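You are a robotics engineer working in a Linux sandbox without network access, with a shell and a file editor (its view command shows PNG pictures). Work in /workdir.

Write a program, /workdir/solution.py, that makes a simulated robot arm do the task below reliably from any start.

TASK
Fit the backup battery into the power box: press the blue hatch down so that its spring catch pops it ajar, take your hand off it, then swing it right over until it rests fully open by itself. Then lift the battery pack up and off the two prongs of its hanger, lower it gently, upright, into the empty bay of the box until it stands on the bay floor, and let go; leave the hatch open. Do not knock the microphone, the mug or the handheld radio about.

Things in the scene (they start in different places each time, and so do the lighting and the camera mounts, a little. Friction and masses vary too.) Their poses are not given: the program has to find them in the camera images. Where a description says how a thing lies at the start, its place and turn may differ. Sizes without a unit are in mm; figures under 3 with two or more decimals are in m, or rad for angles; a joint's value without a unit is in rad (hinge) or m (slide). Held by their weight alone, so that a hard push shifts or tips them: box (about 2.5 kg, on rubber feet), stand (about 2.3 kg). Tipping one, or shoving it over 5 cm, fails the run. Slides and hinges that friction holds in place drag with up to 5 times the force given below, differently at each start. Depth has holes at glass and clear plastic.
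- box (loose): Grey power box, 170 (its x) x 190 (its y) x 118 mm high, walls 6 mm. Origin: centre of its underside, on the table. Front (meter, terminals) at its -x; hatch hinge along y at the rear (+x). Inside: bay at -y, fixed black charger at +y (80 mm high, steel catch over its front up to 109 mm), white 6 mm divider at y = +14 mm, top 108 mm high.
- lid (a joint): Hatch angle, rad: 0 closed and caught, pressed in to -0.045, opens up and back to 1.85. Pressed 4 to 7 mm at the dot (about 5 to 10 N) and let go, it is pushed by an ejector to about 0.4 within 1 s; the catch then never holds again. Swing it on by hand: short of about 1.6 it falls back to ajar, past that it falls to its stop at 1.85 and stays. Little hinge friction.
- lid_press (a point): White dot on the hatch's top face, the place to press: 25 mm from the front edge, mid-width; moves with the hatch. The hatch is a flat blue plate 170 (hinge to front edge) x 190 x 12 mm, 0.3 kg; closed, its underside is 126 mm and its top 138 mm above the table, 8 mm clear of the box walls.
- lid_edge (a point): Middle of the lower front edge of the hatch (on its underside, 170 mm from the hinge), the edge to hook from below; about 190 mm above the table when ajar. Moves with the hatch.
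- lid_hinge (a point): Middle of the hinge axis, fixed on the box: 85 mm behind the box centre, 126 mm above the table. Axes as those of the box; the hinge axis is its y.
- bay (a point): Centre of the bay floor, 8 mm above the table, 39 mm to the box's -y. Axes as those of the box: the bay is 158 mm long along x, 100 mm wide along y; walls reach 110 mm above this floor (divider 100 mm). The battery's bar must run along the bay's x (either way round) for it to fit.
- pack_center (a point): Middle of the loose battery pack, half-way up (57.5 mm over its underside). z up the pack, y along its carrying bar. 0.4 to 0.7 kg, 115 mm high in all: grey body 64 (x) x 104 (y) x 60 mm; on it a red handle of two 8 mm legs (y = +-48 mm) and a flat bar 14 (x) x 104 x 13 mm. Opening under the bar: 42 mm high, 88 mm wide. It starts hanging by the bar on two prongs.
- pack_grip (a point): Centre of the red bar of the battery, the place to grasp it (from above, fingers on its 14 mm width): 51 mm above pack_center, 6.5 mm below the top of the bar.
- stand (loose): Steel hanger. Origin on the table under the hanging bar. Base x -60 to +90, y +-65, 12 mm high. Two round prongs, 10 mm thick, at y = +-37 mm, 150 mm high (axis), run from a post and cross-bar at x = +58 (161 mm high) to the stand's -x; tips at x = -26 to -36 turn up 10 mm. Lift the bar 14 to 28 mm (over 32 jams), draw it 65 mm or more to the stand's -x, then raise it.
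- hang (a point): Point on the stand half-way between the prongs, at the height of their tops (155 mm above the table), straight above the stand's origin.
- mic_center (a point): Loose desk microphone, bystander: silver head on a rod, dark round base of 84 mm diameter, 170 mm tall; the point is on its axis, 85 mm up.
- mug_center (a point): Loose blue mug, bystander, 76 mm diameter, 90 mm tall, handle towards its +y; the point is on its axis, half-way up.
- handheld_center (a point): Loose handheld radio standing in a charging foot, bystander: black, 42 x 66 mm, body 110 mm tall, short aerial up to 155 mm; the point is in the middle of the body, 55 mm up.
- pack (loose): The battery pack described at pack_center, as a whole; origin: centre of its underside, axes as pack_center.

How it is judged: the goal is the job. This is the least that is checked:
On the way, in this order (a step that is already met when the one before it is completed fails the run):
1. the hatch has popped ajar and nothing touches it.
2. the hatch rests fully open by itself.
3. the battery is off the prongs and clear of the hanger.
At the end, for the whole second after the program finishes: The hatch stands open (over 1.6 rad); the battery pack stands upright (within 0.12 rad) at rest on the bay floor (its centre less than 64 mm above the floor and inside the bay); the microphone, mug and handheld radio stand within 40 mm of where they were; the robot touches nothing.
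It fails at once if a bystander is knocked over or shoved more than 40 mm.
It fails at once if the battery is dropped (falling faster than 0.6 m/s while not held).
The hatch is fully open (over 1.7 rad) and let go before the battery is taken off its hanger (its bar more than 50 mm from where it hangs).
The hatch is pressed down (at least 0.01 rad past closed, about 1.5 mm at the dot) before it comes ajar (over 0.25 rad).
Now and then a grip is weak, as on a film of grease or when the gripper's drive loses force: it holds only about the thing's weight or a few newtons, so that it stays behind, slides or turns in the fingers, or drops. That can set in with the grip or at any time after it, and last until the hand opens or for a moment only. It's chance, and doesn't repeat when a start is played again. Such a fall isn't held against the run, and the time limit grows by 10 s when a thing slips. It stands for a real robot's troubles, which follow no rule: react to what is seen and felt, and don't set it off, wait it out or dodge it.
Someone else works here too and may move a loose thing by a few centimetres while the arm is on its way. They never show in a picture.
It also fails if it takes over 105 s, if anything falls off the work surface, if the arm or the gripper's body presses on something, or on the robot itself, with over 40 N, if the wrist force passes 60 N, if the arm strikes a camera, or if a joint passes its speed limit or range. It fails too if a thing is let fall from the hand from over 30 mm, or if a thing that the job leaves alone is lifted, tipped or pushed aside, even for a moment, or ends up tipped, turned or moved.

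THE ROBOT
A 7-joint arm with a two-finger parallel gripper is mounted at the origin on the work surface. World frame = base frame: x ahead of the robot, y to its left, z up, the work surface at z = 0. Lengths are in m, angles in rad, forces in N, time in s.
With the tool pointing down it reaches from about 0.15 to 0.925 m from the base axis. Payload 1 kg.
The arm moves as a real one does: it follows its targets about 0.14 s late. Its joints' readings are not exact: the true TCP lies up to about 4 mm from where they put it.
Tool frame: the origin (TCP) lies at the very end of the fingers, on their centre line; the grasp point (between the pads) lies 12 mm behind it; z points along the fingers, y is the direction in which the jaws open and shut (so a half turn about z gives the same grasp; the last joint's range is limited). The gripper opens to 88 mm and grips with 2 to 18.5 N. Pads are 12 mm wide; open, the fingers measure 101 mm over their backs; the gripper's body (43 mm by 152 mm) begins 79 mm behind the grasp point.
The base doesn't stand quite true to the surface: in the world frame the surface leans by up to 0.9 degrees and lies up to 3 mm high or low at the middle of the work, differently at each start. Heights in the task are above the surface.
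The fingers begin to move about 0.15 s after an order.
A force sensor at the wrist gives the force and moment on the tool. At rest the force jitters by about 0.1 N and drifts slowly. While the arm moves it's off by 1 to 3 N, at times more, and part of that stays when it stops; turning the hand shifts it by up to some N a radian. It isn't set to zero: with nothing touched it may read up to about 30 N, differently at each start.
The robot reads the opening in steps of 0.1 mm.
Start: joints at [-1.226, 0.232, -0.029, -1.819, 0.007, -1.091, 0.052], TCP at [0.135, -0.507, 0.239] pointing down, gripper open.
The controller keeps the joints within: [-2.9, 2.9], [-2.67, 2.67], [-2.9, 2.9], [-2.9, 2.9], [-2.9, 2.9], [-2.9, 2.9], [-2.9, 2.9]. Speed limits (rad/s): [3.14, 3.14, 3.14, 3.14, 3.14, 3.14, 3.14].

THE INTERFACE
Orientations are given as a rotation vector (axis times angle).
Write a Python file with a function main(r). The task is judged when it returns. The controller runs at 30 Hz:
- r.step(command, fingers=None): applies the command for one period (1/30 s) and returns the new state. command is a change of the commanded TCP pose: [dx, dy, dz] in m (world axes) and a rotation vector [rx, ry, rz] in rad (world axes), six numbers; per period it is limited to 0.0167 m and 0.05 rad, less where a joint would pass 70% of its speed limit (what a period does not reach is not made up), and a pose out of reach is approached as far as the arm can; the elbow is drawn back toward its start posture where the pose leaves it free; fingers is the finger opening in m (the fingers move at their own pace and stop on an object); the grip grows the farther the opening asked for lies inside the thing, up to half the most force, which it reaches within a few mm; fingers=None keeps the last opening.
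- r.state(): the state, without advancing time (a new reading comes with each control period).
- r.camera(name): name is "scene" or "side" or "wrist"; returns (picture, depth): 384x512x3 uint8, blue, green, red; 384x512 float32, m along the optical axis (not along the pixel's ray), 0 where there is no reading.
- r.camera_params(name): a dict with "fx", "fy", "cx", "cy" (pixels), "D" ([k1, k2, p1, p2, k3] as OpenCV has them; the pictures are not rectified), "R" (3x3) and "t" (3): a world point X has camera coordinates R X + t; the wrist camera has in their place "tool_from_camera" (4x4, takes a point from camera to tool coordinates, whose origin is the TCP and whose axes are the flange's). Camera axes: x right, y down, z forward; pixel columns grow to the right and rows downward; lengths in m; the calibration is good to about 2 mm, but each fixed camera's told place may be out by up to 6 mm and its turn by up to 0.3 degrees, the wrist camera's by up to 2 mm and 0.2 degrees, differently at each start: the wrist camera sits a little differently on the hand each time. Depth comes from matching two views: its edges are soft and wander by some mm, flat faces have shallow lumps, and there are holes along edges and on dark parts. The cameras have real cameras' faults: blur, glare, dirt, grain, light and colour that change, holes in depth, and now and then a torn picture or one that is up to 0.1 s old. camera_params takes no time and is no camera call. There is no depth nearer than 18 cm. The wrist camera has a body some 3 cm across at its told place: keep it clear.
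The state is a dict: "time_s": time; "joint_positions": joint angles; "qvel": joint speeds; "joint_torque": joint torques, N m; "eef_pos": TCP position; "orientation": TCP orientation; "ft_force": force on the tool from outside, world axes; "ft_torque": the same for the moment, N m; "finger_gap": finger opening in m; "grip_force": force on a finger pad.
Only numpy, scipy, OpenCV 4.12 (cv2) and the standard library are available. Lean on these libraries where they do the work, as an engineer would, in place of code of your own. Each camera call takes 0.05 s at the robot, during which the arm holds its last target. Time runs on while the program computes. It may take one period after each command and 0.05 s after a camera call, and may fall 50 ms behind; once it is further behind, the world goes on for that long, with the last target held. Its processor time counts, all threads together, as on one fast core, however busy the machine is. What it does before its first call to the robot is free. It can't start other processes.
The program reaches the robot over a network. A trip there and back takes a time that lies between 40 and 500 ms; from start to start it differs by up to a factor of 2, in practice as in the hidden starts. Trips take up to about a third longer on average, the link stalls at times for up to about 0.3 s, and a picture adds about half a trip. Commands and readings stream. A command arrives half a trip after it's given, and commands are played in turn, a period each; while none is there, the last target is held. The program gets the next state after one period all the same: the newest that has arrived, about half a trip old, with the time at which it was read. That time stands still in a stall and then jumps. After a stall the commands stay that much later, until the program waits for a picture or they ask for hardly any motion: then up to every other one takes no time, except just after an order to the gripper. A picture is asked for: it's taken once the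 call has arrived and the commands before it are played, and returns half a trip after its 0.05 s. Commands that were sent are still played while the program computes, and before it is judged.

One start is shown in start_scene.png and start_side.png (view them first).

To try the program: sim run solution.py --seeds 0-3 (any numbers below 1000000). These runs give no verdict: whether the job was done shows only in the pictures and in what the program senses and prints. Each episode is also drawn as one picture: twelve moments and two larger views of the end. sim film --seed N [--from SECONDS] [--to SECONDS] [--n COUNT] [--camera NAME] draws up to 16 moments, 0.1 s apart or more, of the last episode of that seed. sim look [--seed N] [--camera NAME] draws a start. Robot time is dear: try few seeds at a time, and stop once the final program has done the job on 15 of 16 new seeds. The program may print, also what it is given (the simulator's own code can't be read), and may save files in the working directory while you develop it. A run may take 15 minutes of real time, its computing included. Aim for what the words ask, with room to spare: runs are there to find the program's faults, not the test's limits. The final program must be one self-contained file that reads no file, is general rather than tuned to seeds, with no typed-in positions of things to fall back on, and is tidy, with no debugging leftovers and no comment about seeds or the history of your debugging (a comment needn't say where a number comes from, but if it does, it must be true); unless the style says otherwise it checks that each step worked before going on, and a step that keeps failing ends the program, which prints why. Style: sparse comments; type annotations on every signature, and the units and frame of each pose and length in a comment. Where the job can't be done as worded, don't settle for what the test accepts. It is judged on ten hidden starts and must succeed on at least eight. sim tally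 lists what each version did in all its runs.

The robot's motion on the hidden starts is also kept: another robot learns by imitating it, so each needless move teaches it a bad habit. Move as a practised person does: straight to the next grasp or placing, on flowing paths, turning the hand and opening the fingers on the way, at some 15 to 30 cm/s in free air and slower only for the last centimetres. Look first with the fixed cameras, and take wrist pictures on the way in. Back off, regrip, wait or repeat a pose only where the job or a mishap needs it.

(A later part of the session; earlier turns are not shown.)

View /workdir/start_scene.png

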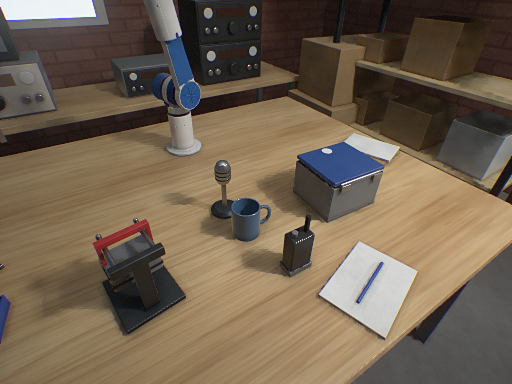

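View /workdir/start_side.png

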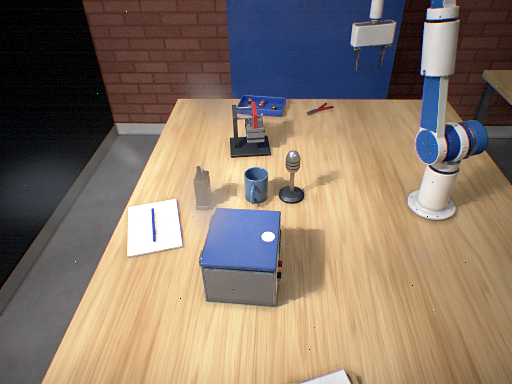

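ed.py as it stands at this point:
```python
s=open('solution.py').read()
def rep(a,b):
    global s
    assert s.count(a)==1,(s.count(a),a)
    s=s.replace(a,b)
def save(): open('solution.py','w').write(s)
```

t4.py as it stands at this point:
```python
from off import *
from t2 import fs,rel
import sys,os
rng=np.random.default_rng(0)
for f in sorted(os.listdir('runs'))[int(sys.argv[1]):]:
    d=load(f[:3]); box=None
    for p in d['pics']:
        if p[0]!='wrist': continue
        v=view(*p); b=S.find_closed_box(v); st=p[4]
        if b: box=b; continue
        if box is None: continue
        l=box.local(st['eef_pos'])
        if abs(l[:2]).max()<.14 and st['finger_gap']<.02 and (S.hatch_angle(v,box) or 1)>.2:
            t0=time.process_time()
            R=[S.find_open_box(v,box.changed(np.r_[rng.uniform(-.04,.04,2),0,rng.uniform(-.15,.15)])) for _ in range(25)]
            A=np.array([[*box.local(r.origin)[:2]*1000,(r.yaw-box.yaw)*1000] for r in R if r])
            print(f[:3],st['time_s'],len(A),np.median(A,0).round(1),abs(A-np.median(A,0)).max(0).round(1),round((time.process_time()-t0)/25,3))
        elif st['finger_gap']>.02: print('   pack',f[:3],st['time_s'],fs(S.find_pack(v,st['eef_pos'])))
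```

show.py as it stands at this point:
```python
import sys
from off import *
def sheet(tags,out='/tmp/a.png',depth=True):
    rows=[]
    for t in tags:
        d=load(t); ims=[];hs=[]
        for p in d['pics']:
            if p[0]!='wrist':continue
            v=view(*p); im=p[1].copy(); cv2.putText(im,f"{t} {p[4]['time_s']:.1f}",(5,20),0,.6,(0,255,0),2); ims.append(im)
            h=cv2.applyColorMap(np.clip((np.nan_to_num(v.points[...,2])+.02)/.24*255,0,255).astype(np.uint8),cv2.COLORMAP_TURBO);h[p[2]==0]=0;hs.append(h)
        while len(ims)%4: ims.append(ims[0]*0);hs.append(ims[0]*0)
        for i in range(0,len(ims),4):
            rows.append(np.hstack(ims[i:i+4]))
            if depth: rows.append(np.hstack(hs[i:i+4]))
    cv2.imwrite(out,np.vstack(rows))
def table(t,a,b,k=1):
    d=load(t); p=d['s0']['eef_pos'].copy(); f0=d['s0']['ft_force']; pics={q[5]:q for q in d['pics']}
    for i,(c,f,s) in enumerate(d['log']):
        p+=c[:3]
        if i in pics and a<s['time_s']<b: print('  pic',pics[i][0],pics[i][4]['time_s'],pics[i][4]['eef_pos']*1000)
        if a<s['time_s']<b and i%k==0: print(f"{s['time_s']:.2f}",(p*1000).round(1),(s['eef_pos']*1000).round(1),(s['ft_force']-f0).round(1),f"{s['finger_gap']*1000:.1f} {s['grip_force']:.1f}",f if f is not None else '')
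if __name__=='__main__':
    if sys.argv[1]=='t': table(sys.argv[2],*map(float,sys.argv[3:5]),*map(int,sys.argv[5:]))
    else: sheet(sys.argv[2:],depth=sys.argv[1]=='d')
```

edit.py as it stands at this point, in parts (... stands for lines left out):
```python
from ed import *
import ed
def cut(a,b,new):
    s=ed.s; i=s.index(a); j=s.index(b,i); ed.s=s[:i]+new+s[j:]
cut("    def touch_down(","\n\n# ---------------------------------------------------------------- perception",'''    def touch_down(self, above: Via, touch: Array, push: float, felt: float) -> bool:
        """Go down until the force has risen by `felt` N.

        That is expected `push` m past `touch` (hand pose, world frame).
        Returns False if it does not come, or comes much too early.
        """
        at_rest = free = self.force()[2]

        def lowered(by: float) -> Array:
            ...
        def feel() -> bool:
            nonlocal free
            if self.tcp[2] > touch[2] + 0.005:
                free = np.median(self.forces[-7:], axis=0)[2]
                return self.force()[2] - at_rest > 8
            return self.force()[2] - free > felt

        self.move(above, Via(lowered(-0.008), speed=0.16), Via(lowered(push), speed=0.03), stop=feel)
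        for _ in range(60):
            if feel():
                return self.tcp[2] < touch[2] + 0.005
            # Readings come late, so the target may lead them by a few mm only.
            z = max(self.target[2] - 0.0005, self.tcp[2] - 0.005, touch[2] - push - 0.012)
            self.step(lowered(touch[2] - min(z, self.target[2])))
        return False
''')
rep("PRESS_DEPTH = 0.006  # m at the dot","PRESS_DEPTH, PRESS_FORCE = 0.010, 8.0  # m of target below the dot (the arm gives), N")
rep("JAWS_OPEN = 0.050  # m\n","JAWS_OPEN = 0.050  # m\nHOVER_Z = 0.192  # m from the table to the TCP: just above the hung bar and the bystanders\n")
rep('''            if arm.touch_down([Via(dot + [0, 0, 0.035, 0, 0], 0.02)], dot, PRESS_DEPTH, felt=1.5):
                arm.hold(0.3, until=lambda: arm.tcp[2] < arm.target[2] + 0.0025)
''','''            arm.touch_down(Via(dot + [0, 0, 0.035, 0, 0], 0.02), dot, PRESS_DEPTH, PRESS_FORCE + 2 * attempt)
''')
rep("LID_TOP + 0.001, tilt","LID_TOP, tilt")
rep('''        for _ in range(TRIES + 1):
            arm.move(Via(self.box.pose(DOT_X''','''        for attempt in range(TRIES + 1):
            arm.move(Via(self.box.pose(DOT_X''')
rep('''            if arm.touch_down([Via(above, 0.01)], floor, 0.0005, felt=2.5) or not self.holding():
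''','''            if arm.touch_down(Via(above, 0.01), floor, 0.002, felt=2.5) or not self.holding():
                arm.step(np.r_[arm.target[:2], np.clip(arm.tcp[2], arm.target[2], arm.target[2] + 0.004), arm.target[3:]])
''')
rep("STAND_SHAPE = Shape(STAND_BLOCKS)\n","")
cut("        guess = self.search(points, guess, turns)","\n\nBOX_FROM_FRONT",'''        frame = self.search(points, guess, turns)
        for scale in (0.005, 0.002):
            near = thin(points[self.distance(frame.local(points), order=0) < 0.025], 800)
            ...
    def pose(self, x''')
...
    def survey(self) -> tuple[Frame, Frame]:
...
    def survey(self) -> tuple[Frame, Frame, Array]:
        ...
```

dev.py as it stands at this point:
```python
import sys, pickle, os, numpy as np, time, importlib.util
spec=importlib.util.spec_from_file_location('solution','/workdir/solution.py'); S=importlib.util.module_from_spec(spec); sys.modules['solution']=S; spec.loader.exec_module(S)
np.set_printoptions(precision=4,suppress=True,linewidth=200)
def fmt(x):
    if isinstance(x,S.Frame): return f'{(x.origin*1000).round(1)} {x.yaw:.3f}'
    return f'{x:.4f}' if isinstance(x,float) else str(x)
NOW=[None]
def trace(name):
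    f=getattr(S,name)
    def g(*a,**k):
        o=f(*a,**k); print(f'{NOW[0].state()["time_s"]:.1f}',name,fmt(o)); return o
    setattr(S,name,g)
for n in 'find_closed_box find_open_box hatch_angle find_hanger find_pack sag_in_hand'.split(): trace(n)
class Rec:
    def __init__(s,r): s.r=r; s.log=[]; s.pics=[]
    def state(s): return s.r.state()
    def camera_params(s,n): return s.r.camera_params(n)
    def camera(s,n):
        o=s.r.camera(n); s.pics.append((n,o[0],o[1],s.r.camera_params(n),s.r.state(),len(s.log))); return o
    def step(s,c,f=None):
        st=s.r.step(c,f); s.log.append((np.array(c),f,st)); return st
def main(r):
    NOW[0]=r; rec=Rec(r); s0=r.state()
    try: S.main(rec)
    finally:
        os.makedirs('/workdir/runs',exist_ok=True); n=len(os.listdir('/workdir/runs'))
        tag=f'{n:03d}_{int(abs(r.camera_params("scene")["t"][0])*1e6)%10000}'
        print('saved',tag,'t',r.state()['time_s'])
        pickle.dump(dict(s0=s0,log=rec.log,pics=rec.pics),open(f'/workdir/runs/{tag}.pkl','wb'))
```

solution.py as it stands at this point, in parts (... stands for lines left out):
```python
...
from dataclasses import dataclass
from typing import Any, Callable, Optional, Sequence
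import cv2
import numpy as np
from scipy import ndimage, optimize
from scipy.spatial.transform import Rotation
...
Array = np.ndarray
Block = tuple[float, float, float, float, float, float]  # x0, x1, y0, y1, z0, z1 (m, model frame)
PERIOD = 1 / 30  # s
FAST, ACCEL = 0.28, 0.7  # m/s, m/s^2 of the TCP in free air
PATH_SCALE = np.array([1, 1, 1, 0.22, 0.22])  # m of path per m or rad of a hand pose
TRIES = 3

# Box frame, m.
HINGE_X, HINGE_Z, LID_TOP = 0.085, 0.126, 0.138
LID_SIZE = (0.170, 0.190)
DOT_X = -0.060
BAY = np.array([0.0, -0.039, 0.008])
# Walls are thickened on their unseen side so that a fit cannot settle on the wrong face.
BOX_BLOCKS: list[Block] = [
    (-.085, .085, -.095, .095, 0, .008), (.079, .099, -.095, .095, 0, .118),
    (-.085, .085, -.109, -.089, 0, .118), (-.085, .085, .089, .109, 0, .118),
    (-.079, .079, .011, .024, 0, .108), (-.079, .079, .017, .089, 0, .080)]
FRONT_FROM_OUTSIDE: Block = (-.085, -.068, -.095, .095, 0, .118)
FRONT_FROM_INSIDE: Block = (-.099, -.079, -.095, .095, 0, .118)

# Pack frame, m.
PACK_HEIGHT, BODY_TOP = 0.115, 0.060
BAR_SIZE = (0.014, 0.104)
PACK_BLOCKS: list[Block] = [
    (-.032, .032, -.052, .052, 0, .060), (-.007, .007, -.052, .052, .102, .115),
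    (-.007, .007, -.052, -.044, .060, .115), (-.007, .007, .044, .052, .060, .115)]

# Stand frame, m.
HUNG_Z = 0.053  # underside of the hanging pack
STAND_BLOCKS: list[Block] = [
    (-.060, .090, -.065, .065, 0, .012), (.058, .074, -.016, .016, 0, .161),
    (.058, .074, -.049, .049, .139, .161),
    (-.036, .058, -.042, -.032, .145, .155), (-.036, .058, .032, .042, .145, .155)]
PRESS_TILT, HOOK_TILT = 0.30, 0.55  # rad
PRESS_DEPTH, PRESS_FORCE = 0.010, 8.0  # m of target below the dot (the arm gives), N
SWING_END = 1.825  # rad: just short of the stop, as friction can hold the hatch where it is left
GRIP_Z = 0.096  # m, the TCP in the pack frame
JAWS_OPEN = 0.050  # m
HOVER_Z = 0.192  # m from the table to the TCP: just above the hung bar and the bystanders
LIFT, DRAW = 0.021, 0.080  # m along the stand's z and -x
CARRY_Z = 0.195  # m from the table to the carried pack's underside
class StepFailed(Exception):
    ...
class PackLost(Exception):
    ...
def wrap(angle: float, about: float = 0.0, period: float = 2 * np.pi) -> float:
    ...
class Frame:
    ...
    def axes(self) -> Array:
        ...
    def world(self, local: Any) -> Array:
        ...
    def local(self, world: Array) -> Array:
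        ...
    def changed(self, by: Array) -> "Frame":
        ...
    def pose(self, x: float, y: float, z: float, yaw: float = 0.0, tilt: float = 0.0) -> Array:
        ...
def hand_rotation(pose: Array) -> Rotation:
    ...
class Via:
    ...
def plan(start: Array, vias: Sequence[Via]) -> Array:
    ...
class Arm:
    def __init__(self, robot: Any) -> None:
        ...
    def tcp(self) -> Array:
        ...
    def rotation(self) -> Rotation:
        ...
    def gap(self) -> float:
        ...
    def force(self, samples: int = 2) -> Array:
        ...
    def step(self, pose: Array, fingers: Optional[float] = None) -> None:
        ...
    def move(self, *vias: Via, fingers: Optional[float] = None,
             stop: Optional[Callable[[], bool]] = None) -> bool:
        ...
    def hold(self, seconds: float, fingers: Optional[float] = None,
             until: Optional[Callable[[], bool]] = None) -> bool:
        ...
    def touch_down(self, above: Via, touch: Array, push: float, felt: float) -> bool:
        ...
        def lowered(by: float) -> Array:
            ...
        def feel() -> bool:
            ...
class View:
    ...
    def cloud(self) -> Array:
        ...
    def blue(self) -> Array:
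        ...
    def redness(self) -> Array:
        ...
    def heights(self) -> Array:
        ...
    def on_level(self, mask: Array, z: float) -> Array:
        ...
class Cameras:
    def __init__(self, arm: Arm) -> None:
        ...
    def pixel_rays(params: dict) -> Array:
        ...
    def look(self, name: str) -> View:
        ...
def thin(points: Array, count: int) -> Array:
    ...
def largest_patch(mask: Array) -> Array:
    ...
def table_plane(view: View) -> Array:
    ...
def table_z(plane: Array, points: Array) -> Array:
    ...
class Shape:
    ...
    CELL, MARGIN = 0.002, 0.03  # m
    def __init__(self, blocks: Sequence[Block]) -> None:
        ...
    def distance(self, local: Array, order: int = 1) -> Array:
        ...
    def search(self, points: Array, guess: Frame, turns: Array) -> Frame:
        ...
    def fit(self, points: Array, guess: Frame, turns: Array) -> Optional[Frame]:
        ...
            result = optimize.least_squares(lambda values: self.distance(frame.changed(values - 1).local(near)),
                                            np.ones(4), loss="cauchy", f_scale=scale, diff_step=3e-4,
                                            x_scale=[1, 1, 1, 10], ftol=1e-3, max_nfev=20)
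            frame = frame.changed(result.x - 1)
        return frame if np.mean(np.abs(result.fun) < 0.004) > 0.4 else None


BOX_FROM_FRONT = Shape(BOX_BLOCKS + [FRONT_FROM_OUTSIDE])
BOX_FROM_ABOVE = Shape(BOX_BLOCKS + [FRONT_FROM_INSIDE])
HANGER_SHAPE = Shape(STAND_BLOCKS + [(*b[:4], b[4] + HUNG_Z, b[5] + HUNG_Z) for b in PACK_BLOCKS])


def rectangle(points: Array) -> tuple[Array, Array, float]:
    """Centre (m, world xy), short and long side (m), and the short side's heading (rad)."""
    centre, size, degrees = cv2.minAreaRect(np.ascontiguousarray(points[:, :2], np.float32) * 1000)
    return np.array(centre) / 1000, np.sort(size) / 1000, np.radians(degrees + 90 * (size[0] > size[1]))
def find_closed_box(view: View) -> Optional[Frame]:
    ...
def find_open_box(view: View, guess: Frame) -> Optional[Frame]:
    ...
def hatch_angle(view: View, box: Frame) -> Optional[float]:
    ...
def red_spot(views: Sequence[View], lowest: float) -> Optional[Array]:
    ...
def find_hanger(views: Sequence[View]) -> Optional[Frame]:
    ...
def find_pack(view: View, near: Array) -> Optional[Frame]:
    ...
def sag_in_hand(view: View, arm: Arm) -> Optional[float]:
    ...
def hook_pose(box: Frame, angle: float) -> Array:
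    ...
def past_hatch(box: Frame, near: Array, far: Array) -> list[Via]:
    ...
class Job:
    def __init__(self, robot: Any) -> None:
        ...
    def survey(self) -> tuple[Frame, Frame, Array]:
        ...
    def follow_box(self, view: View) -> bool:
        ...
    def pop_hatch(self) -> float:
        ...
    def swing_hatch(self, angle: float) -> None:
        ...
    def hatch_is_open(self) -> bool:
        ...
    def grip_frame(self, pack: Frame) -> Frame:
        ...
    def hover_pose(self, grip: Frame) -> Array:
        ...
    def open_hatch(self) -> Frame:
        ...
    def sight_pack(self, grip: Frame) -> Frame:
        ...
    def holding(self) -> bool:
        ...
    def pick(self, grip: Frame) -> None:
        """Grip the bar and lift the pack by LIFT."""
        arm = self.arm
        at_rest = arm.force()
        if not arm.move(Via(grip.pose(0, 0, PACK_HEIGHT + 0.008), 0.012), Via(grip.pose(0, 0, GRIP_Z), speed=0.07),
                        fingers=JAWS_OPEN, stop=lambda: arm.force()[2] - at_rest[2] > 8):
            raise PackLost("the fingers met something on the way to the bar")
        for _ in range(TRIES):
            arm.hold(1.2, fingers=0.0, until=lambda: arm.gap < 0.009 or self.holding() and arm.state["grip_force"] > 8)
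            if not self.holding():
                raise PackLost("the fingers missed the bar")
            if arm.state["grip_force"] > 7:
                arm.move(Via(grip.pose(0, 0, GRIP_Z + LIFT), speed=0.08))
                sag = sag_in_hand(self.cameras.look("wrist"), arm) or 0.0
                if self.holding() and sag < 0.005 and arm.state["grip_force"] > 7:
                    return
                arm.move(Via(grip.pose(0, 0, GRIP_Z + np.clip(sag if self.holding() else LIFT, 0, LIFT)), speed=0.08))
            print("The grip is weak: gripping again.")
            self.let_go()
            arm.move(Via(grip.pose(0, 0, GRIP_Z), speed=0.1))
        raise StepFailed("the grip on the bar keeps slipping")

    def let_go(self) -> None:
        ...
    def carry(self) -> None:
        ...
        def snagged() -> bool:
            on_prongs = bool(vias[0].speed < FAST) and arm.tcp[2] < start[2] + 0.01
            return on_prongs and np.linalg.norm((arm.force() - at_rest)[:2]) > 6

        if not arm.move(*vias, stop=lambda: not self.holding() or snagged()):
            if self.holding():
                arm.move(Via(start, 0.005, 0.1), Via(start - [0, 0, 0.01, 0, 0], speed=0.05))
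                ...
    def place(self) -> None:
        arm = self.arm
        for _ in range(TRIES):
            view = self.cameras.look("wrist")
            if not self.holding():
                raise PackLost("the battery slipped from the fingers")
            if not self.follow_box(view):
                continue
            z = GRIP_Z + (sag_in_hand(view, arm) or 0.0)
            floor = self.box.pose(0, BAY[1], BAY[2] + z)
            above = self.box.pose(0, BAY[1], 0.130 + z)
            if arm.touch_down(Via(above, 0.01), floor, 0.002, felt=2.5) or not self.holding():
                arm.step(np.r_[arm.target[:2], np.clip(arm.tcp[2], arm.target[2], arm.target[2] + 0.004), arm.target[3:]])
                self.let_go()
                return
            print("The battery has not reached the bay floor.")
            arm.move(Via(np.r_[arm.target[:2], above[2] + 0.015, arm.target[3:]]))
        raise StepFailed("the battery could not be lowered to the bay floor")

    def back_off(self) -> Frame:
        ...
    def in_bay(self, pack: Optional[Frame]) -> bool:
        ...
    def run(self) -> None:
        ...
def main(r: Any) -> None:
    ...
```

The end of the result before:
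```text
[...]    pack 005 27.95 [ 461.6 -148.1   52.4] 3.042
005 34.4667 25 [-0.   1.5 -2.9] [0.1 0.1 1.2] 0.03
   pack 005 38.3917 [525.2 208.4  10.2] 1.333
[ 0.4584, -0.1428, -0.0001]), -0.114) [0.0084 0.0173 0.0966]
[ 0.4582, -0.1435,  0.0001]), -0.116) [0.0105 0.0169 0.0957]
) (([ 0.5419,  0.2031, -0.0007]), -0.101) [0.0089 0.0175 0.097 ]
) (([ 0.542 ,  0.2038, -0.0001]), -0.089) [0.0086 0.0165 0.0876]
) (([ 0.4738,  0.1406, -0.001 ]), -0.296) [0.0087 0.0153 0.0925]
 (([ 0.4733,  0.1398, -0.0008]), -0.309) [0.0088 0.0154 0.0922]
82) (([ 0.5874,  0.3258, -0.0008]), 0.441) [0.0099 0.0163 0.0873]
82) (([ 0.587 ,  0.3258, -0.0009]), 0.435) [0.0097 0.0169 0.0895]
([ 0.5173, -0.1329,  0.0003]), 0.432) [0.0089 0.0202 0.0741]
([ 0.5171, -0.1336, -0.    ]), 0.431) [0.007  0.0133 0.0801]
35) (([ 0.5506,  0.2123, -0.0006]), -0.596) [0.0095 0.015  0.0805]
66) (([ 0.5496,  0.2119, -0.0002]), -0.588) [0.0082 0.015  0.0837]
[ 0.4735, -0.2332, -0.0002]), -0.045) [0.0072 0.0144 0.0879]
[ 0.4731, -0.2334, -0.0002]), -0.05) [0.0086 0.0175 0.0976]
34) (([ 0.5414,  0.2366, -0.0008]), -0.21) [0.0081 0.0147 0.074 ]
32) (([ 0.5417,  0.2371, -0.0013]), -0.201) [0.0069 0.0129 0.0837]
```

```bash
cd /workdir; cat >> ed.py <<'E'
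def cut(a,b,new):
    global s
    i=s.index(a); j=s.index(b,i); s=s[:i]+new+s[j:]
E
cat > edit.py <<'E'
from ed import *
cut("# Walls are thickened","\n# Pack frame",'''BOX_BLOCKS: list[Block] = [
    (-.085, .085, -.095, .095, 0, .008),
    (-.085, -.079, -.095, .095, 0, .118), (.079, .085, -.095, .095, 0, .118),
    (-.085, .085, -.095, -.089, 0, .118), (-.085, .085, .089, .095, 0, .118),
    (-.085, .085, .011, .017, 0, .108), (-.085, .085, .011, .095, 0, .080)]
''')
cut("BOX_FROM_FRONT = ","HANGER_SHAPE =",'''def faces_seen(blocks: Sequence[Block], eye: Sequence[float]) -> list[Block]:
    """The blocks' faces turned to the eye (m, model frame), so that a fit can't take a wall's far side."""
    faces = []
    for block in blocks:
        for axis, at in enumerate(eye):
            low, high = block[2 * axis:2 * axis + 2]
            if not low < at < high:
                side = low if at < low else high
                faces.append((*block[:2 * axis], side, side, *block[2 * axis + 2:]))
    return faces


BOX_FROM_FRONT = Shape(faces_seen(BOX_BLOCKS, (-0.13, 0.02, 0.35)))
BOX_FROM_ABOVE = Shape(faces_seen(BOX_BLOCKS, (0.05, -0.02, 0.39)))
''')
save()
E
python3 edit.py; python3 t4.py 0 | grep -v pack
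```

```text
000 6.8333 25 [-10.2   0.2 -20.6] [0.  0.1 0.4] 0.023
000 7.0583 25 [ -9.6  -0.7 -22.4] [0.  0.1 0.6] 0.023
000 18.475 25 [ -6.1  -1.5 -14.3] [0.  0.  0.6] 0.023
001 6.3083 25 [-6.8 -0.2 -7.6] [0.  0.  0.4] 0.029
001 6.5167 25 [ -5.5  -1.3 -12.3] [0.  0.  0.2] 0.024
001 19.3167 25 [-1.5 -1.7 -4.9] [0.  0.  0.5] 0.029
002 7.9083 25 [-4.6  2.4 -8.1] [0.  0.  0.3] 0.026
002 20.1333 25 [-4.9  2.  -8.4] [0. 0. 0.] 0.026
004 14.4583 25 [-2.2  2.2 -6.3] [0.  0.1 0.5] 0.029
004 26.6583 25 [-0.8  2.  -2.1] [0.  0.  0.8] 0.032
005 22.4333 25 [-0.9  2.7 -9.6] [0.  0.  0.1] 0.027
005 34.4667 25 [ 0.2  1.5 -2.9] [0.  0.  0.1] 0.028
```

```bash
cd /workdir; sim run dev.py --seeds 2-3;  sim run dev.py --seeds 6-7
```

```text
seed 2: ran (24.92 s, 0.13 s of it while the program computed)
  peaks (forces smoothed over 0.04 s; joint_speed as a share of its limit): {'wrist_N': 24.6, 'joint_speed': 0.33}; upsets: ['box was moved 19 mm at 5.4 s']
  printed:
    0.5 find_closed_box [514.7 270.1   3. ] -0.227
    0.6 find_hanger [ 458.6 -143.4    0.5] -0.103
    4.6 find_closed_box [522.6 258.5   2.7] -0.250
    7.8 hatch_angle 0.3775
    7.8 find_open_box [536.  251.9   2.7] -0.259
    13.2 hatch_angle 1.8032
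    13.5 find_pack [ 460.5 -148.1   51.3] 3.041
    15.7 sag_in_hand 0.0008
    19.9 find_open_box [537.1 251.    2.7] -0.254
    19.9 sag_in_hand 0.0011
    23.3 find_pack [525.4 210.6  10.2] 1.327
    23.6 hatch_angle 1.8033
    Done: the battery stands in the bay and the hatch is open.
    saved 006_5611 t 23.55
seed 3: ran (22.83 s, 0.12 s of it while the program computed)
  peaks (forces smoothed over 0.04 s; joint_speed as a share of its limit): {'wrist_N': 24.52, 'joint_speed': 0.4}; upsets: ['box was moved 25 mm at 2.4 s']
  printed:
    0.6 find_closed_box [ 451.5 -203.1   -4.6] 0.057
    0.6 find_hanger [473.4 140.8  -0.5] -0.314
    3.3 find_closed_box [ 442.8 -187.2   -4.7] 0.061
    6.2 hatch_angle 0.3617
    6.2 find_open_box [ 439.9 -185.    -4.7] 0.058
    11.3 hatch_angle 1.7928
    11.7 find_pack [470.9 137.7  48.8] 2.840
    13.9 sag_in_hand -0.0008
    17.9 find_open_box [ 441.8 -186.    -4.7] 0.060
    17.9 sag_in_hand -0.0008
    21.2 find_pack [ 446.1 -228.7    3.6] 1.632
    21.4 hatch_angle 1.7995
    Done: the battery stands in the bay and the hatch is open.
    saved 007_3869 t 21.45
seed 2 drawn, picture: /workdir/pics/film_16_2.png
seed 3 drawn, picture: /workdir/pics/film_16_3.png
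2 run
seed 6: ran (25.06 s, 0.12 s of it while the program computed)
  peaks (forces smoothed over 0.04 s; joint_speed as a share of its limit): {'wrist_N': 16.84, 'joint_speed': 0.32}
  printed:
    0.5 find_closed_box [517.8 346.7   5.7] -0.133
    0.5 find_hanger [ 472.7 -234.7   -0.1] -0.046
    4.8 find_closed_box [524.  336.    3.8] -0.106
    7.6 hatch_angle 0.3902
    7.6 find_open_box [519.5 338.4   3.8] -0.111
    13.3 hatch_angle 1.7973
    13.6 find_pack [ 472.2 -234.7   55.4] 3.052
    15.7 sag_in_hand -0.0006
    20.4 find_open_box [520.9 338.6   3.8] -0.112
    20.4 sag_in_hand -0.0006
    23.5 find_pack [514.9 296.8  12.1] 1.474
    23.7 hatch_angle 1.7976
    Done: the battery stands in the bay and the hatch is open.
    saved 009_5866 t 23.7
seed 7: ran (23.68 s, 0.13 s of it while the program computed)
  peaks (forces smoothed over 0.04 s; joint_speed as a share of its limit): {'wrist_N': 18.37, 'joint_speed': 0.41}
  printed:
    0.5 find_closed_box [ 480.3 -339.2   -1.6] -0.185
    0.5 find_hanger [541.4 236.8  -0.9] -0.203
    2.8 find_closed_box [ 484.9 -347.5   -3.1] -0.170
    5.7 hatch_angle 0.3762
    5.7 find_open_box [ 481.  -344.8   -3.1] -0.173
    11.7 hatch_angle 1.8468
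    12.1 find_pack [544.6 232.   56.8] 2.911
    14.2 sag_in_hand 0.0003
    19.0 find_open_box [ 483.4 -345.9   -3.1] -0.162
    19.0 sag_in_hand 0.0003
    22.1 find_pack [ 477.2 -387.6    4.7] 1.424
    22.3 hatch_angle 1.8469
    Done: the battery stands in the bay and the hatch is open.
    saved 008_6695 t 22.325
seed 6 drawn, picture: /workdir/pics/film_18_6.png
seed 7 drawn, picture: /workdir/pics/film_18_7.png
2 run
```

```bash
cd /workdir; python3 show.py t 007 4.4 5.8 2; echo; python3 show.py t 007 11.6 15.3 3; echo;  python3 show.py t 007 19 21 2; python3 show.py c 006 007 008 009; cp /tmp/a.png /tmp/b.png
```

View /tmp/b.png

```text
4.44 [ 383.  -190.8  127.9] [ 383.3 -191.4  137.7] [-2.5 -0.  -0.3] 0.4 0.0 
4.51 [ 383.  -190.8  125.9] [ 383.4 -191.5  135.8] [-2.3  0.1 -0.5] 0.4 0.0 
4.58 [ 383.  -190.8  124.4] [ 383.4 -191.5  133.8] [-2.4  0.3 -0.4] 0.4 0.0 
4.64 [ 383.  -190.8  123.6] [ 383.4 -191.6  132. ] [-4.2  1.2  2.9] 0.4 1.7 
4.71 [ 383.  -190.8  123.3] [ 383.3 -191.6  130. ] [-4.4  1.3  5. ] 0.4 2.9 
4.78 [ 383.  -190.8  123.3] [ 383.2 -191.6  128.2] [-5.3  1.2  5.1] 0.4 3.1 
4.84 [ 383.  -190.8  122.7] [ 383.2 -191.6  126.5] [-5.   1.6  4.9] 0.4 3.0 
4.91 [ 383.  -190.8  121.7] [ 383.1 -191.6  125.3] [-5.9  1.9  7.7] 0.4 4.4 
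4.97 [ 382.8 -190.8  121.6] [ 383.1 -191.7  125.1] [-7.1  2.4 12.4] 0.4 6.6 
5.04 [ 382.3 -190.8  123.3] [ 383.1 -191.7  125. ] [-7.2  2.4 12.7] 0.4 6.8 
5.11 [ 381.2 -190.9  127.4] [ 383.2 -191.7  124.9] [-8.7  2.7 16.9] 0.4 8.9 
5.17 [ 379.2 -191.   134.3] [ 383.2 -191.7  124.7] [-11.2   4.1  22.3] 0.4 11.8 
5.24 [ 376.4 -191.2  144. ] [ 383.2 -191.8  124.7] [-10.8   4.5  21.8] 0.4 11.5 
5.31 [ 372.6 -191.4  155.3] [ 383.1 -191.7  125. ] [-7.   3.2 11.8] 0.4 6.5 
5.38 [ 367.3 -191.8  165.5] [ 382.8 -191.5  126.5] [-1.1 -0.2 -0.1] 0.4 0.5 
5.44 [ 359.5 -192.2  172.3] [ 381.2 -190.9  131. ] [-1.2 -0.1  0.3] 0.4 0.3 
5.51 [ 350.  -192.8  175.9] [ 378.4 -190.6  138.8] [-1.9 -0.1 -1.6] 0.4 0.1 
5.58 [ 340.6 -193.4  177.7] [ 375.  -190.8  148.7] [-1.1 -0.1 -0.3] 0.4 0.1 
5.64 [ 333.3 -193.8  178.9] [ 370.7 -191.2  159.1] [-1.6 -0.4 -0.1] 0.4 0.1 
5.71 [ 328.5 -194.1  179.7] [ 364.4 -191.8  167.6] [-2.3  1.2  1.3] 0.4 0.0 
5.78 [ 326.  -194.3  180.1] [ 355.8 -192.3  173. ] [-1.3 -0.5 -0.5] 0.4 0.0 

  pic wrist 11.7 [466.0445 118.8863 188.8213]
11.77 [466.8 120.7 188. ] [466.2 119.  188.9] [-3.1 -2.  -0.6] 50.0 0.0 
11.87 [467.8 124.9 184.1] [466.4 119.2 189. ] [-2.9 -1.9 -0.8] 50.0 0.0 
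11.97 [469.6 132.4 175. ] [466.6 119.5 189. ] [-3.  -1.8 -0.7] 50.0 0.0 
12.07 [470.7 137.1 163.9] [467.1 120.6 188. ] [-3.1 -2.3 -0.5] 50.0 0.0 
12.17 [470.9 137.7 155.7] [468.3 124.9 183.9] [-2.9 -2.1  0.1] 50.0 0.0 
12.27 [470.9 137.7 149. ] [470.8 132.1 175.7] [-3.2 -1.5  0.4] 50.0 0.0 
12.37 [470.9 137.7 145.3] [471.7 136.7 165.3] [-3.1 -1.6 -0.6] 50.0 0.0 
12.47 [470.9 137.7 144.8] [471.2 137.5 156.3] [-3.2 -1.9 -0.9] 50.0 0.0 
12.57 [470.9 137.7 144.8] [471.  137.3 149.8] [-2.6 -1.8 -0.4] 50.0 0.0 
12.67 [470.9 137.7 144.8] [470.9 137.  146.3] [-3.  -1.8 -0.5] 50.0 0.0 
12.77 [470.9 137.7 144.8] [470.9 137.  145.3] [-3.  -2.  -0.3] 50.0 0.0 
12.87 [470.9 137.7 144.8] [470.4 136.9 145. ] [-3.2 -1.9 -0.3] 42.5 0.0 
12.97 [470.9 137.7 144.8] [470.  136.8 144.8] [-3.1 -1.8 -0.7] 25.3 0.0 
13.07 [470.9 137.7 145.3] [470.  137.  144.9] [-3.3 -1.7 -1.3] 13.9 9.2 
13.17 [470.9 137.7 149. ] [470.1 137.  144.9] [-4.2 -1.9  0. ] 13.9 9.2 
13.27 [470.9 137.7 156.2] [470.2 137.  144.9] [-4.5 -2.  -0.4] 13.9 9.2 
13.37 [470.9 137.7 162.9] [470.2 137.  145.1] [-2.7 -1.8 -5.5] 13.9 9.2 
13.47 [470.9 137.7 165.6] [469.1 136.7 147.2] [-2.5 -1.9 -6.3] 13.9 9.2 
13.57 [470.9 137.7 165.8] [469.8 136.8 154.3] [-3.7 -2.  -7. ] 13.9 9.2 
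  pic wrist 13.9083 [470.738  137.1334 165.9154]
13.97 [469.8 138.1 165.8] [470.7 137.1 166. ] [-3.1 -1.6 -5.9] 13.9 9.2 
14.07 [464.7 139.7 165.8] [470.8 137.2 166.1] [-3.2 -1.6 -5.7] 13.9 9.2 
14.18 [456.4 142.3 165.8] [470.8 137.3 166.1] [-2.8 -1.8 -5.6] 13.9 9.2 
14.27 [447.8 144.9 165.8] [470.3 137.9 166.6] [-2.9 -1.6 -5.7] 13.9 9.2 
14.38 [439.2 147.6 165.8] [465.4 139.6 166.9] [-2.2 -1.7 -5.4] 13.9 9.2 
14.47 [430.6 150.3 165.8] [456.7 141.9 166.5] [-2.8 -1.8 -5.8] 13.9 9.2 
14.57 [422.  152.9 165.8] [447.8 144.6 166.4] [-3.  -2.3 -5.7] 13.9 9.2 
14.68 [413.4 155.6 165.8] [439.3 147.3 166.4] [-2.8 -2.3 -6. ] 13.9 9.2 
14.78 [404.7 158.3 166.3] [430.7 149.9 166.4] [-2.7 -1.8 -5.6] 13.9 9.2 
14.88 [397.3 160.6 170.8] [422.1 152.6 166.4] [-3.  -2.  -5.5] 13.9 9.2 
14.97 [394.6 161.4 183. ] [413.5 155.2 166.3] [-3.2 -1.5 -5.8] 13.9 9.2 
15.07 [394.5 161.5 202.6] [404.8 157.8 167.2] [-3.3 -2.6 -6. ] 13.9 9.2 
15.18 [394.5 161.4 228.2] [397.4 159.7 172.1] [-2.7 -1.3 -5.3] 13.9 9.2 
15.28 [394.7 159.  253.7] [393.1 160.  183.3] [-4.4 -2.2 -6.6] 13.9 9.2 

19.05 [ 444.2 -225.   102.3] [ 444.6 -225.4  126.6] [-2.   0.5 -5.8] 13.9 9.2 
19.12 [ 444.2 -225.   100.3] [ 444.4 -225.3  117.6] [-2.4 -0.1 -6. ] 13.9 9.2 
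19.18 [ 444.2 -225.    98.5] [ 444.1 -225.2  110.9] [-2.6 -0.8 -6.4] 13.9 9.2 
19.25 [ 444.2 -225.    97.2] [ 444.  -225.3  106.6] [-2.1 -0.3 -5.4] 13.9 9.2 
19.32 [ 444.2 -225.    96.6] [ 444.3 -225.4  104. ] [-1.8 -0.3 -5.8] 13.9 9.2 
19.38 [ 444.2 -225.    96.5] [ 444.7 -225.5  102.1] [-1.9 -0.5 -5.6] 13.9 9.2 
19.45 [ 444.2 -225.    96.2] [ 444.7 -225.6  100.3] [-2.3 -0.  -5.6] 13.9 9.2 
19.52 [ 444.2 -225.    95.2] [ 444.4 -225.5   98.8] [-3.1  0.4 -2.8] 13.9 9.2 
19.58 [ 444.2 -225.    98.7] [ 444.6 -225.7   98.7] [-4.5  2.1  5.2] 13.9 9.2 
19.64 [ 444.2 -225.    98.7] [ 444.9 -226.    98.6] [-5.1  2.3  8.7] 13.9 9.2 
19.72 [ 444.2 -225.    98.7] [ 445.3 -226.3   98.6] [-5.5  2.7 10.1] 13.9 9.2 
19.78 [ 444.2 -225.    98.7] [ 445.6 -226.5   98.6] [-6.   2.6 12.3] 13.9 9.2 
19.85 [ 444.2 -225.    98.7] [ 445.7 -226.6   98.7] [-2.3 -0.2 -1.2] 13.9 9.2 
19.92 [ 444.2 -225.    98.7] [ 445.7 -226.5   98.7] [-2.1 -0.5 -0.6] 14.1 0.1 
19.98 [ 444.2 -225.    98.7] [ 445.5 -226.2   99. ] [-2.3  0.4 -0. ] 21.5 0.0 
20.05 [ 444.2 -225.    99.2] [ 445.3 -226.1   99.1] [-2.2  0.3 -0.1] 32.6 0.0 0.05
20.12 [ 444.2 -225.   101.1] [ 445.  -225.9   99.1] [-2.3 -0.  -0.5] 44.2 0.0 
20.18 [ 444.2 -225.   105.7] [ 444.7 -225.7   99.1] [-2.2 -0.2 -0.4] 48.6 0.0 
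20.25 [ 444.2 -225.   113.5] [ 444.6 -225.7   99.1] [-2.2 -0.  -0.4] 49.6 0.0 
20.32 [ 444.2 -225.   124.3] [ 444.3 -225.6   99.4] [-2.6  0.3 -0.7] 49.9 0.0 
20.38 [ 444.2 -225.   137.4] [ 443.8 -225.3  100.6] [-2.3 -0.3 -1. ] 50.0 0.0 
20.45 [ 444.2 -225.   150.2] [ 442.7 -224.8  103.5] [-2.5 -0.3 -0.9] 50.0 0.0 
20.52 [ 444.2 -225.   160.5] [ 442.4 -224.7  109.6] [-2.5 -0.4 -0.2] 50.0 0.0 
20.58 [ 444.2 -225.   167.6] [ 442.9 -224.9  119. ] [-1.9  0.3 -0.4] 50.0 0.0 
20.65 [ 444.2 -225.   171.7] [ 443.3 -225.3  130.9] [-2.2 -0.1 -0.8] 50.0 0.0 
20.72 [ 444.2 -225.   173.3] [ 443.6 -225.6  143.5] [-3.8 -0.6 -0.6] 50.0 0.0 
20.78 [ 444.2 -225.   173.7] [ 444.  -225.7  155. ] [-2.7 -0.6 -0.3] 50.0 0.0 
20.85 [ 444.2 -225.   173.7] [ 444.3 -225.7  163.8] [-1.9 -0.4  0.4] 50.0 0.0
```

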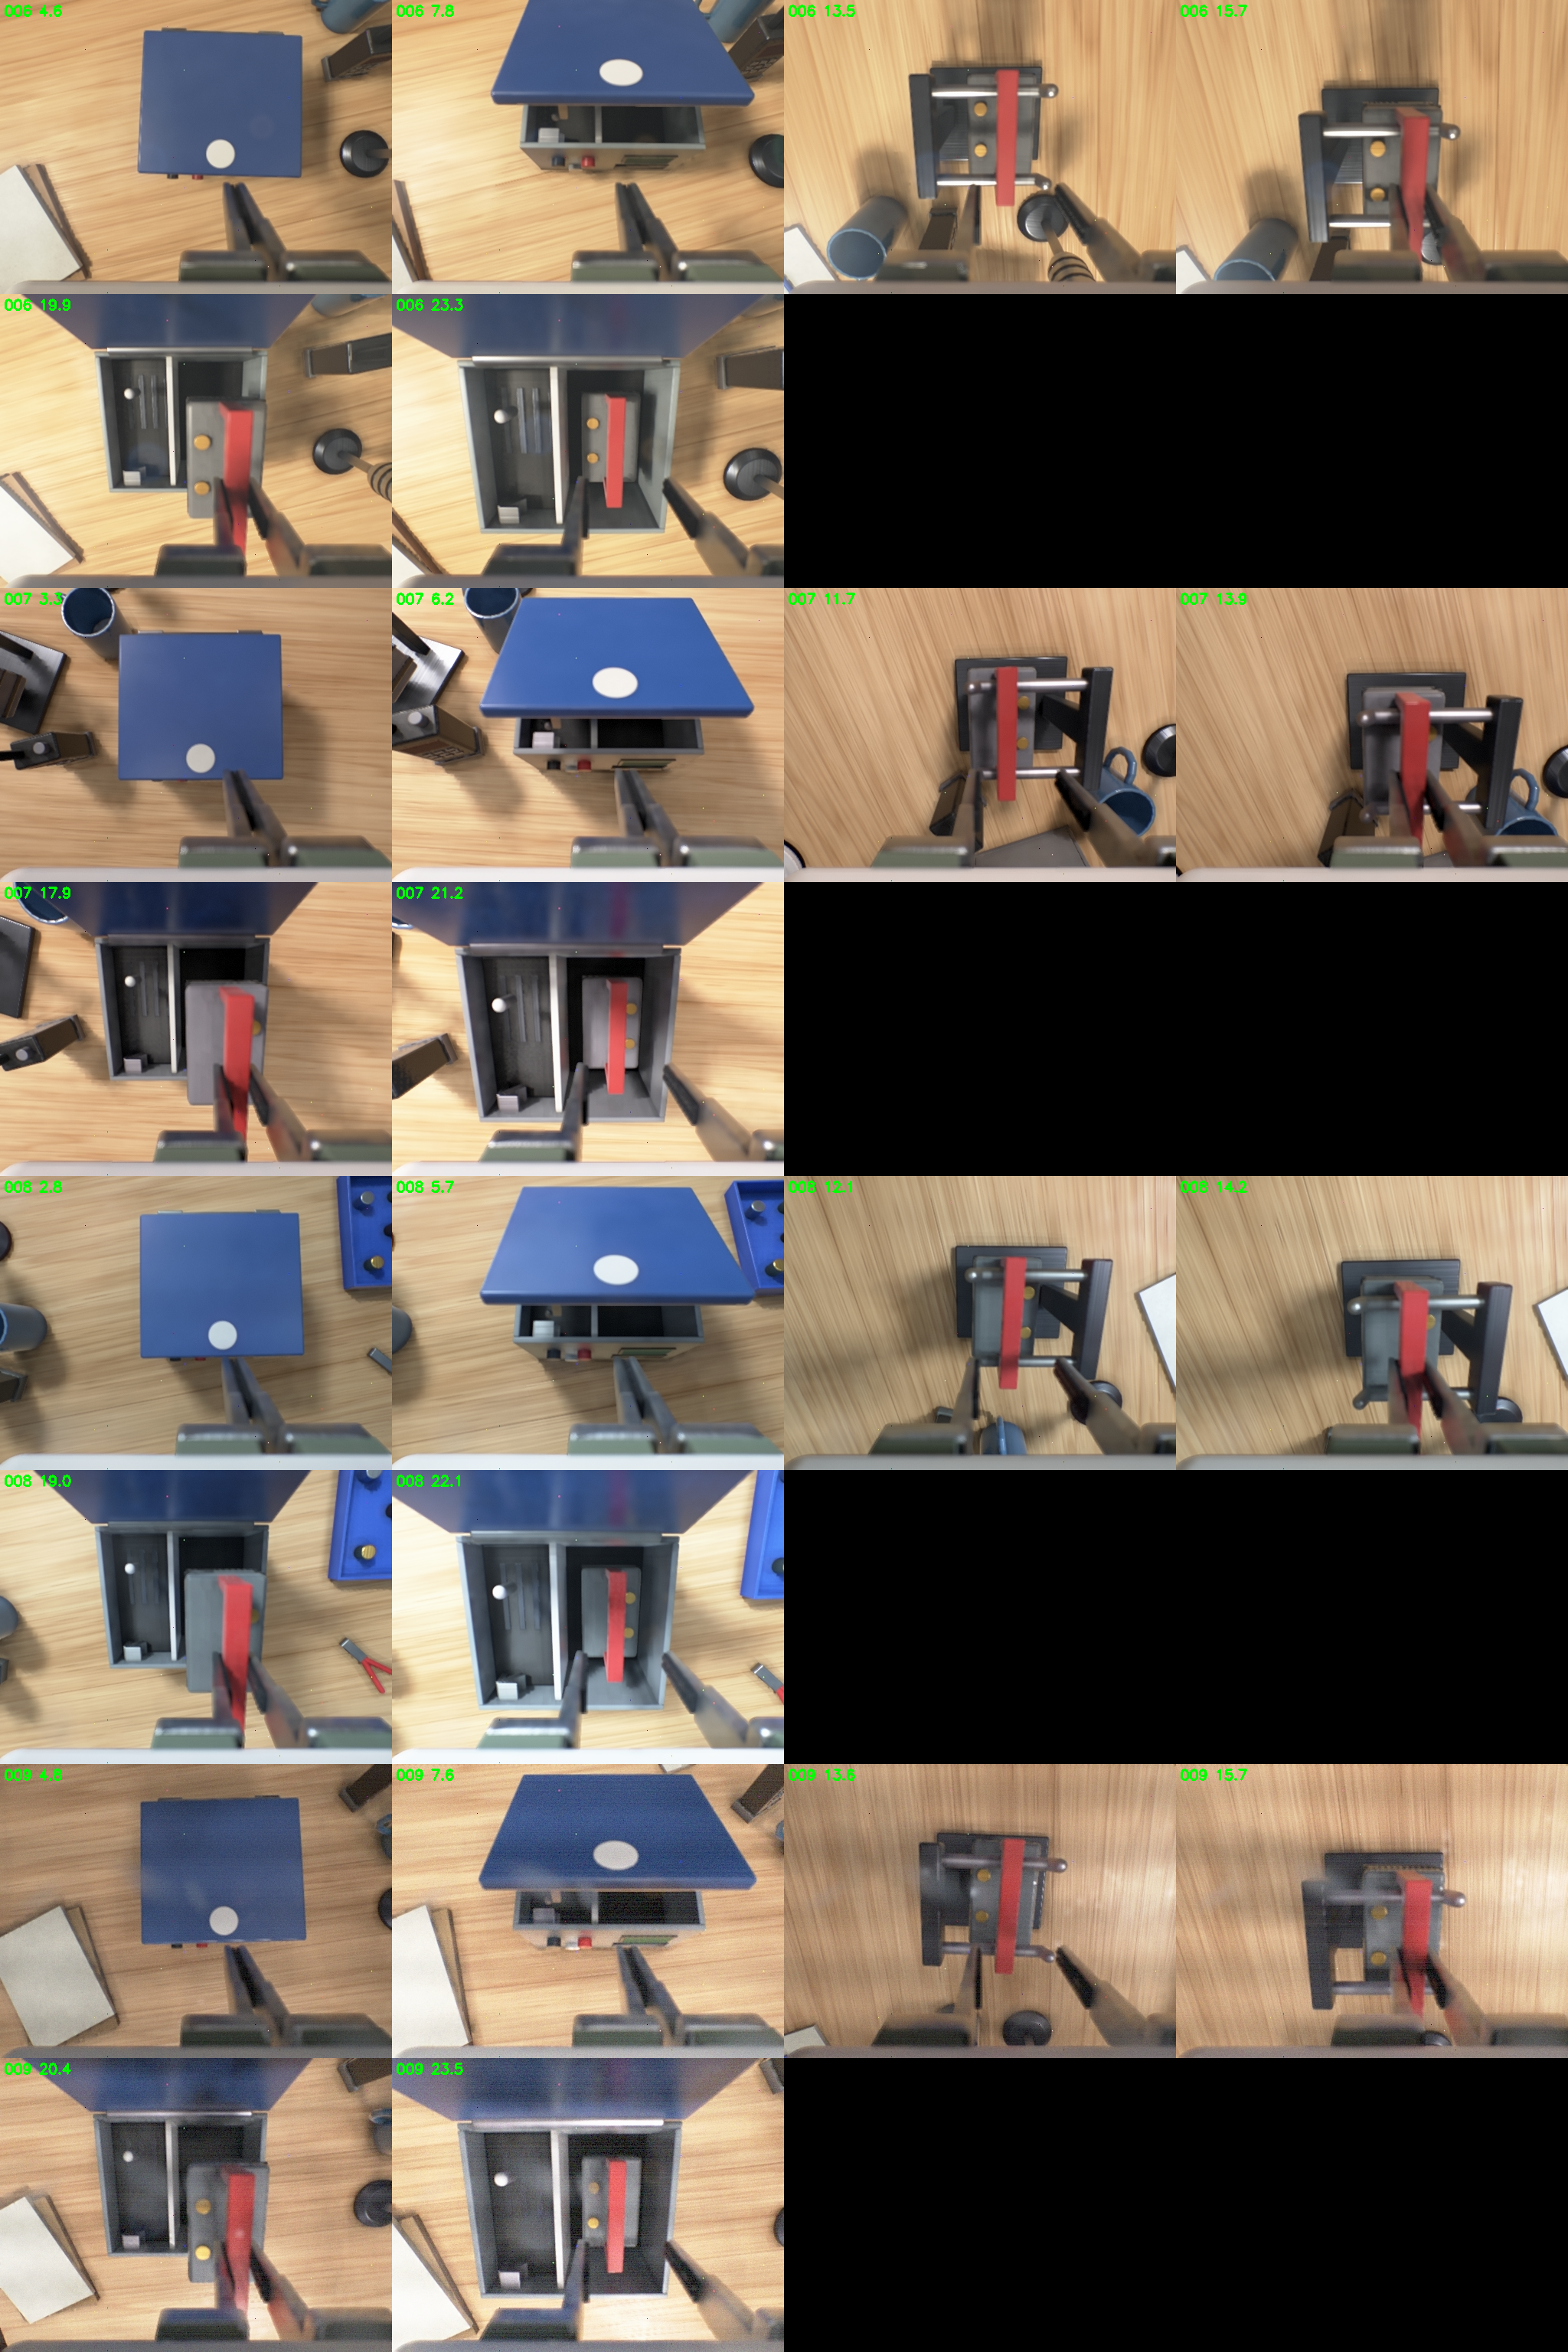

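```bash
cd /workdir; cat > edit.py <<'E'
from ed import *
cut("    def touch_down(","\n\n# ---------------------------------------------------------------- perception",'''    def recoil(self) -> None:
        """Take the target back to where the TCP was last read."""
        pose = np.r_[self.tcp, self.target[3:]]
        for way in np.linspace(self.target, pose, int(np.linalg.norm(pose - self.target) / 0.008) + 2)[1:]:
            self.step(way)

    def touch_down(self, vias: Sequence[Via], touch: Array, push: float, felt: float,
                   abort: Callable[[], bool] = lambda: False) -> bool:
        """Go down by `vias` until the force has risen by `felt` N, and recoil.

        That is expected `push` m past `touch` (hand pose, world frame).
        Returns False if it does not come, or comes much too early.
        """
        at_rest = free = self.force()[2]

        def lowered(by: float) -> Array:
            return touch - [0, 0, by, 0, 0]

        def feel() -> bool:
            nonlocal free
            if self.tcp[2] > touch[2] + 0.005:
                free = np.median(self.forces[-7:], axis=0)[2]
                return self.force()[2] - at_rest > 8 or abort()
            return self.force()[2] - free > felt or abort()

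        touched = not self.move(*vias, Via(lowered(-0.006), speed=0.1), Via(lowered(push), speed=0.03), stop=feel)
        for _ in range(90):
            if touched:
                break
            # Readings come late, so the target may lead them by little only.
            z = max(self.target[2] - 0.0005, self.tcp[2] - 0.0025, touch[2] - push - 0.01)
            self.step(lowered(touch[2] - min(z, self.target[2])))
            touched = feel()
        touched = touched and self.tcp[2] < touch[2] + 0.02
        self.recoil()
        return touched
''')
rep("= 0.010, 8.0","= 0.0085, 8.0")
rep("arm.touch_down(Via(dot + [0, 0, 0.035, 0, 0], 0.02), dot,","arm.touch_down([Via(dot + [0, 0, 0.03, 0, 0], 0.02)], dot,")
cut("            if arm.touch_down(Via(above","            print(\"The battery has not",'''            vias = [Via(above, 0.01), Via(floor + [0, 0, 0.04, 0, 0], speed=0.17)]
            landed = arm.touch_down(vias, floor, 0.001, felt=2.5, abort=lambda: not self.holding())
            if not self.holding():
                raise PackLost("the battery slipped from the fingers")
            if landed:
                self.let_go()
                return
''')
rep('''            raise PackLost("the fingers met something''','''            arm.recoil()
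            raise PackLost("the fingers met something''')
rep('''                arm.move(Via(start, 0.005''','''                arm.recoil()
                arm.move(Via(start, 0.005''')
save()
s=open('dev.py').read()
s=s.replace('''        st=s.r.step(c,f); s.log''','''        f=s.inject(f)
        st=s.r.step(c,f)
        if s.fake: st=dict(st,grip_force=9.2 if .012<st['finger_gap']<.016 else 0.)
        s.log''')
s=s.replace("    def state(s): return s.r.state()","""    fake=False; p0=None; fired=0; kind=None
    def inject(s,f):
        if not s.kind: return f
        st=s.r.state(); p=st['eef_pos']; k,v=s.kind
        if k=='weak':
            if s.fired==0 and f==0.0 and st['finger_gap']>.04 and st['time_s']>8: s.fired=1; s.fake=True; return v
            if s.fake and f: s.fake=False
            return f
        if s.p0 is None:
            if st['grip_force']>8 and .012<st['finger_gap']<.016: s.p0=p.copy(); s.top=0
            return f
        s.top=max(s.top,p[2])
        if s.fired==0 and (np.linalg.norm((p-s.p0)[:2])>v if k=='dist' else s.top>.27 and p[2]<v):
            s.fired=1; print('INJECT',st['time_s'],p); return .016
        if 0<s.fired<8:
            s.fired+=1
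            if s.fired==8: return 0.0
        return f
    def state(s):
        st=s.r.state(); return dict(st,grip_force=9.2 if .012<st['finger_gap']<.016 else 0.) if s.fake else st""")
s=s.replace("    try: S.main","""    rec.kind=eval(open('/workdir/inject.txt').read()).get(int(abs(r.camera_params("scene")["t"][0])*1e6)%10000)
    try: S.main""")
open('dev.py','w').write(s)
E
python3 edit.py; echo "{1987:('dist',.13),1065:('dist',.055),5611:('weak',.0138),3869:('z',.2)}" > inject.txt; sim run dev.py --seeds 0-3
```

```text
seed 0: ran (33.56 s, 0.13 s of it while the program computed)
  peaks (forces smoothed over 0.04 s; joint_speed as a share of its limit): {'wrist_N': 12.16, 'joint_speed': 0.7}
  printed:
    0.5 find_closed_box [ 517.1 -349.9    6.3] -0.291
    0.5 find_hanger [586.9 326.2  -0.8] 0.432
    2.8 find_closed_box [ 515.7 -353.4   -0.7] -0.279
    5.8 hatch_angle 0.3816
    5.8 find_open_box [ 513.5 -351.1   -0.7] -0.283
    11.8 hatch_angle 1.7867
    12.1 find_pack None
    13.3 find_pack [583.8 323.4  57.6] 0.483
    15.5 sag_in_hand 0.0033
    INJECT 17.5 [0.5101 0.213  0.2918]
    Trying again: the battery slipped from the fingers.
    18.5 find_pack None
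    20.7 find_pack None
    21.6 find_pack None
    22.6 find_pack None
    Stopped: the battery was not found handle up.
    saved 013_1987 t 31.975
seed 1: ran (25.24 s, 0.12 s of it while the program computed)
  peaks (forces smoothed over 0.04 s; joint_speed as a share of its limit): {'wrist_N': 11.25, 'joint_speed': 0.7}
  printed:
    0.4 find_closed_box [ 591.4 -235.1   -1.2] 0.290
    0.5 find_hanger [542.7 204.1  -0.7] -0.102
    3.4 find_closed_box [ 586.3 -239.4   -1.4] 0.293
    6.2 hatch_angle 0.3926
    6.2 find_open_box [ 581.8 -237.9   -1.4] 0.292
    11.4 hatch_angle 1.8575
    11.7 find_pack [537.2 204.2  51.8] 3.017
    13.8 sag_in_hand 0.0004
    INJECT 14.7333 [0.4819 0.2116 0.1694]
    Trying again: the battery slipped from the fingers.
    15.7 find_pack None
    Stopped: the table is not to be seen.
    saved 012_1065 t 23.8833
seed 2: ran (25.32 s, 0.11 s of it while the program computed)
  peaks (forces smoothed over 0.04 s; joint_speed as a share of its limit): {'wrist_N': 13.66, 'joint_speed': 0.34}; upsets: ['box was moved 19 mm at 5.4 s']
  printed:
    0.5 find_closed_box [514.3 272.9   2.9] -0.296
    0.6 find_hanger [ 458.5 -143.3   -0.2] -0.107
    4.6 find_closed_box [521.6 258.6   2.7] -0.251
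    8.0 hatch_angle 0.3762
    8.0 find_open_box [536.  252.2   2.7] -0.259
    13.4 hatch_angle 1.8079
    13.7 find_pack [ 460.3 -148.1   51.3] 3.041
    15.9 sag_in_hand 0.0011
    20.1 find_open_box [536.9 251.    2.7] -0.254
    20.1 sag_in_hand 0.0013
    23.7 find_pack [524.8 209.6  10.3] 1.329
    23.9 hatch_angle 1.7989
    Done: the battery stands in the bay and the hatch is open.
    saved 010_5611 t 23.9417
seed 3: ran (22.88 s, 0.13 s of it while the program computed)
  peaks (forces smoothed over 0.04 s; joint_speed as a share of its limit): {'wrist_N': 48.77, 'joint_speed': 0.4}; upsets: ['box was moved 25 mm at 2.4 s']
  printed:
    0.6 find_closed_box [ 457.5 -201.5   -4.5] 0.054
    0.7 find_hanger [474.2 140.3  -0.1] -0.310
    3.3 find_closed_box [ 442.7 -187.    -4.8] 0.061
    6.5 hatch_angle 0.3639
    6.5 find_open_box [ 439.9 -184.9   -4.8] 0.055
    11.6 hatch_angle 1.8001
    12.0 find_pack [471.1 137.7  48.8] 2.843
    14.2 sag_in_hand -0.0008
    18.2 find_open_box [ 441.8 -185.9   -4.8] 0.060
    18.2 sag_in_hand 0.0035
    INJECT 18.8917 [ 0.4452 -0.2256  0.1967]
    21.2 find_pack [ 435.9 -233.3    3.8] 1.661
    21.5 hatch_angle 1.8028
    Done: the battery stands in the bay and the hatch is open.
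    saved 011_3869 t 21.5
seed 0 drawn, picture: /workdir/pics/film_22_0.png
seed 1 drawn, picture: /workdir/pics/film_22_1.png
seed 2 drawn, picture: /workdir/pics/film_22_2.png
seed 3 drawn, picture: /workdir/pics/film_22_3.png
4 run
```

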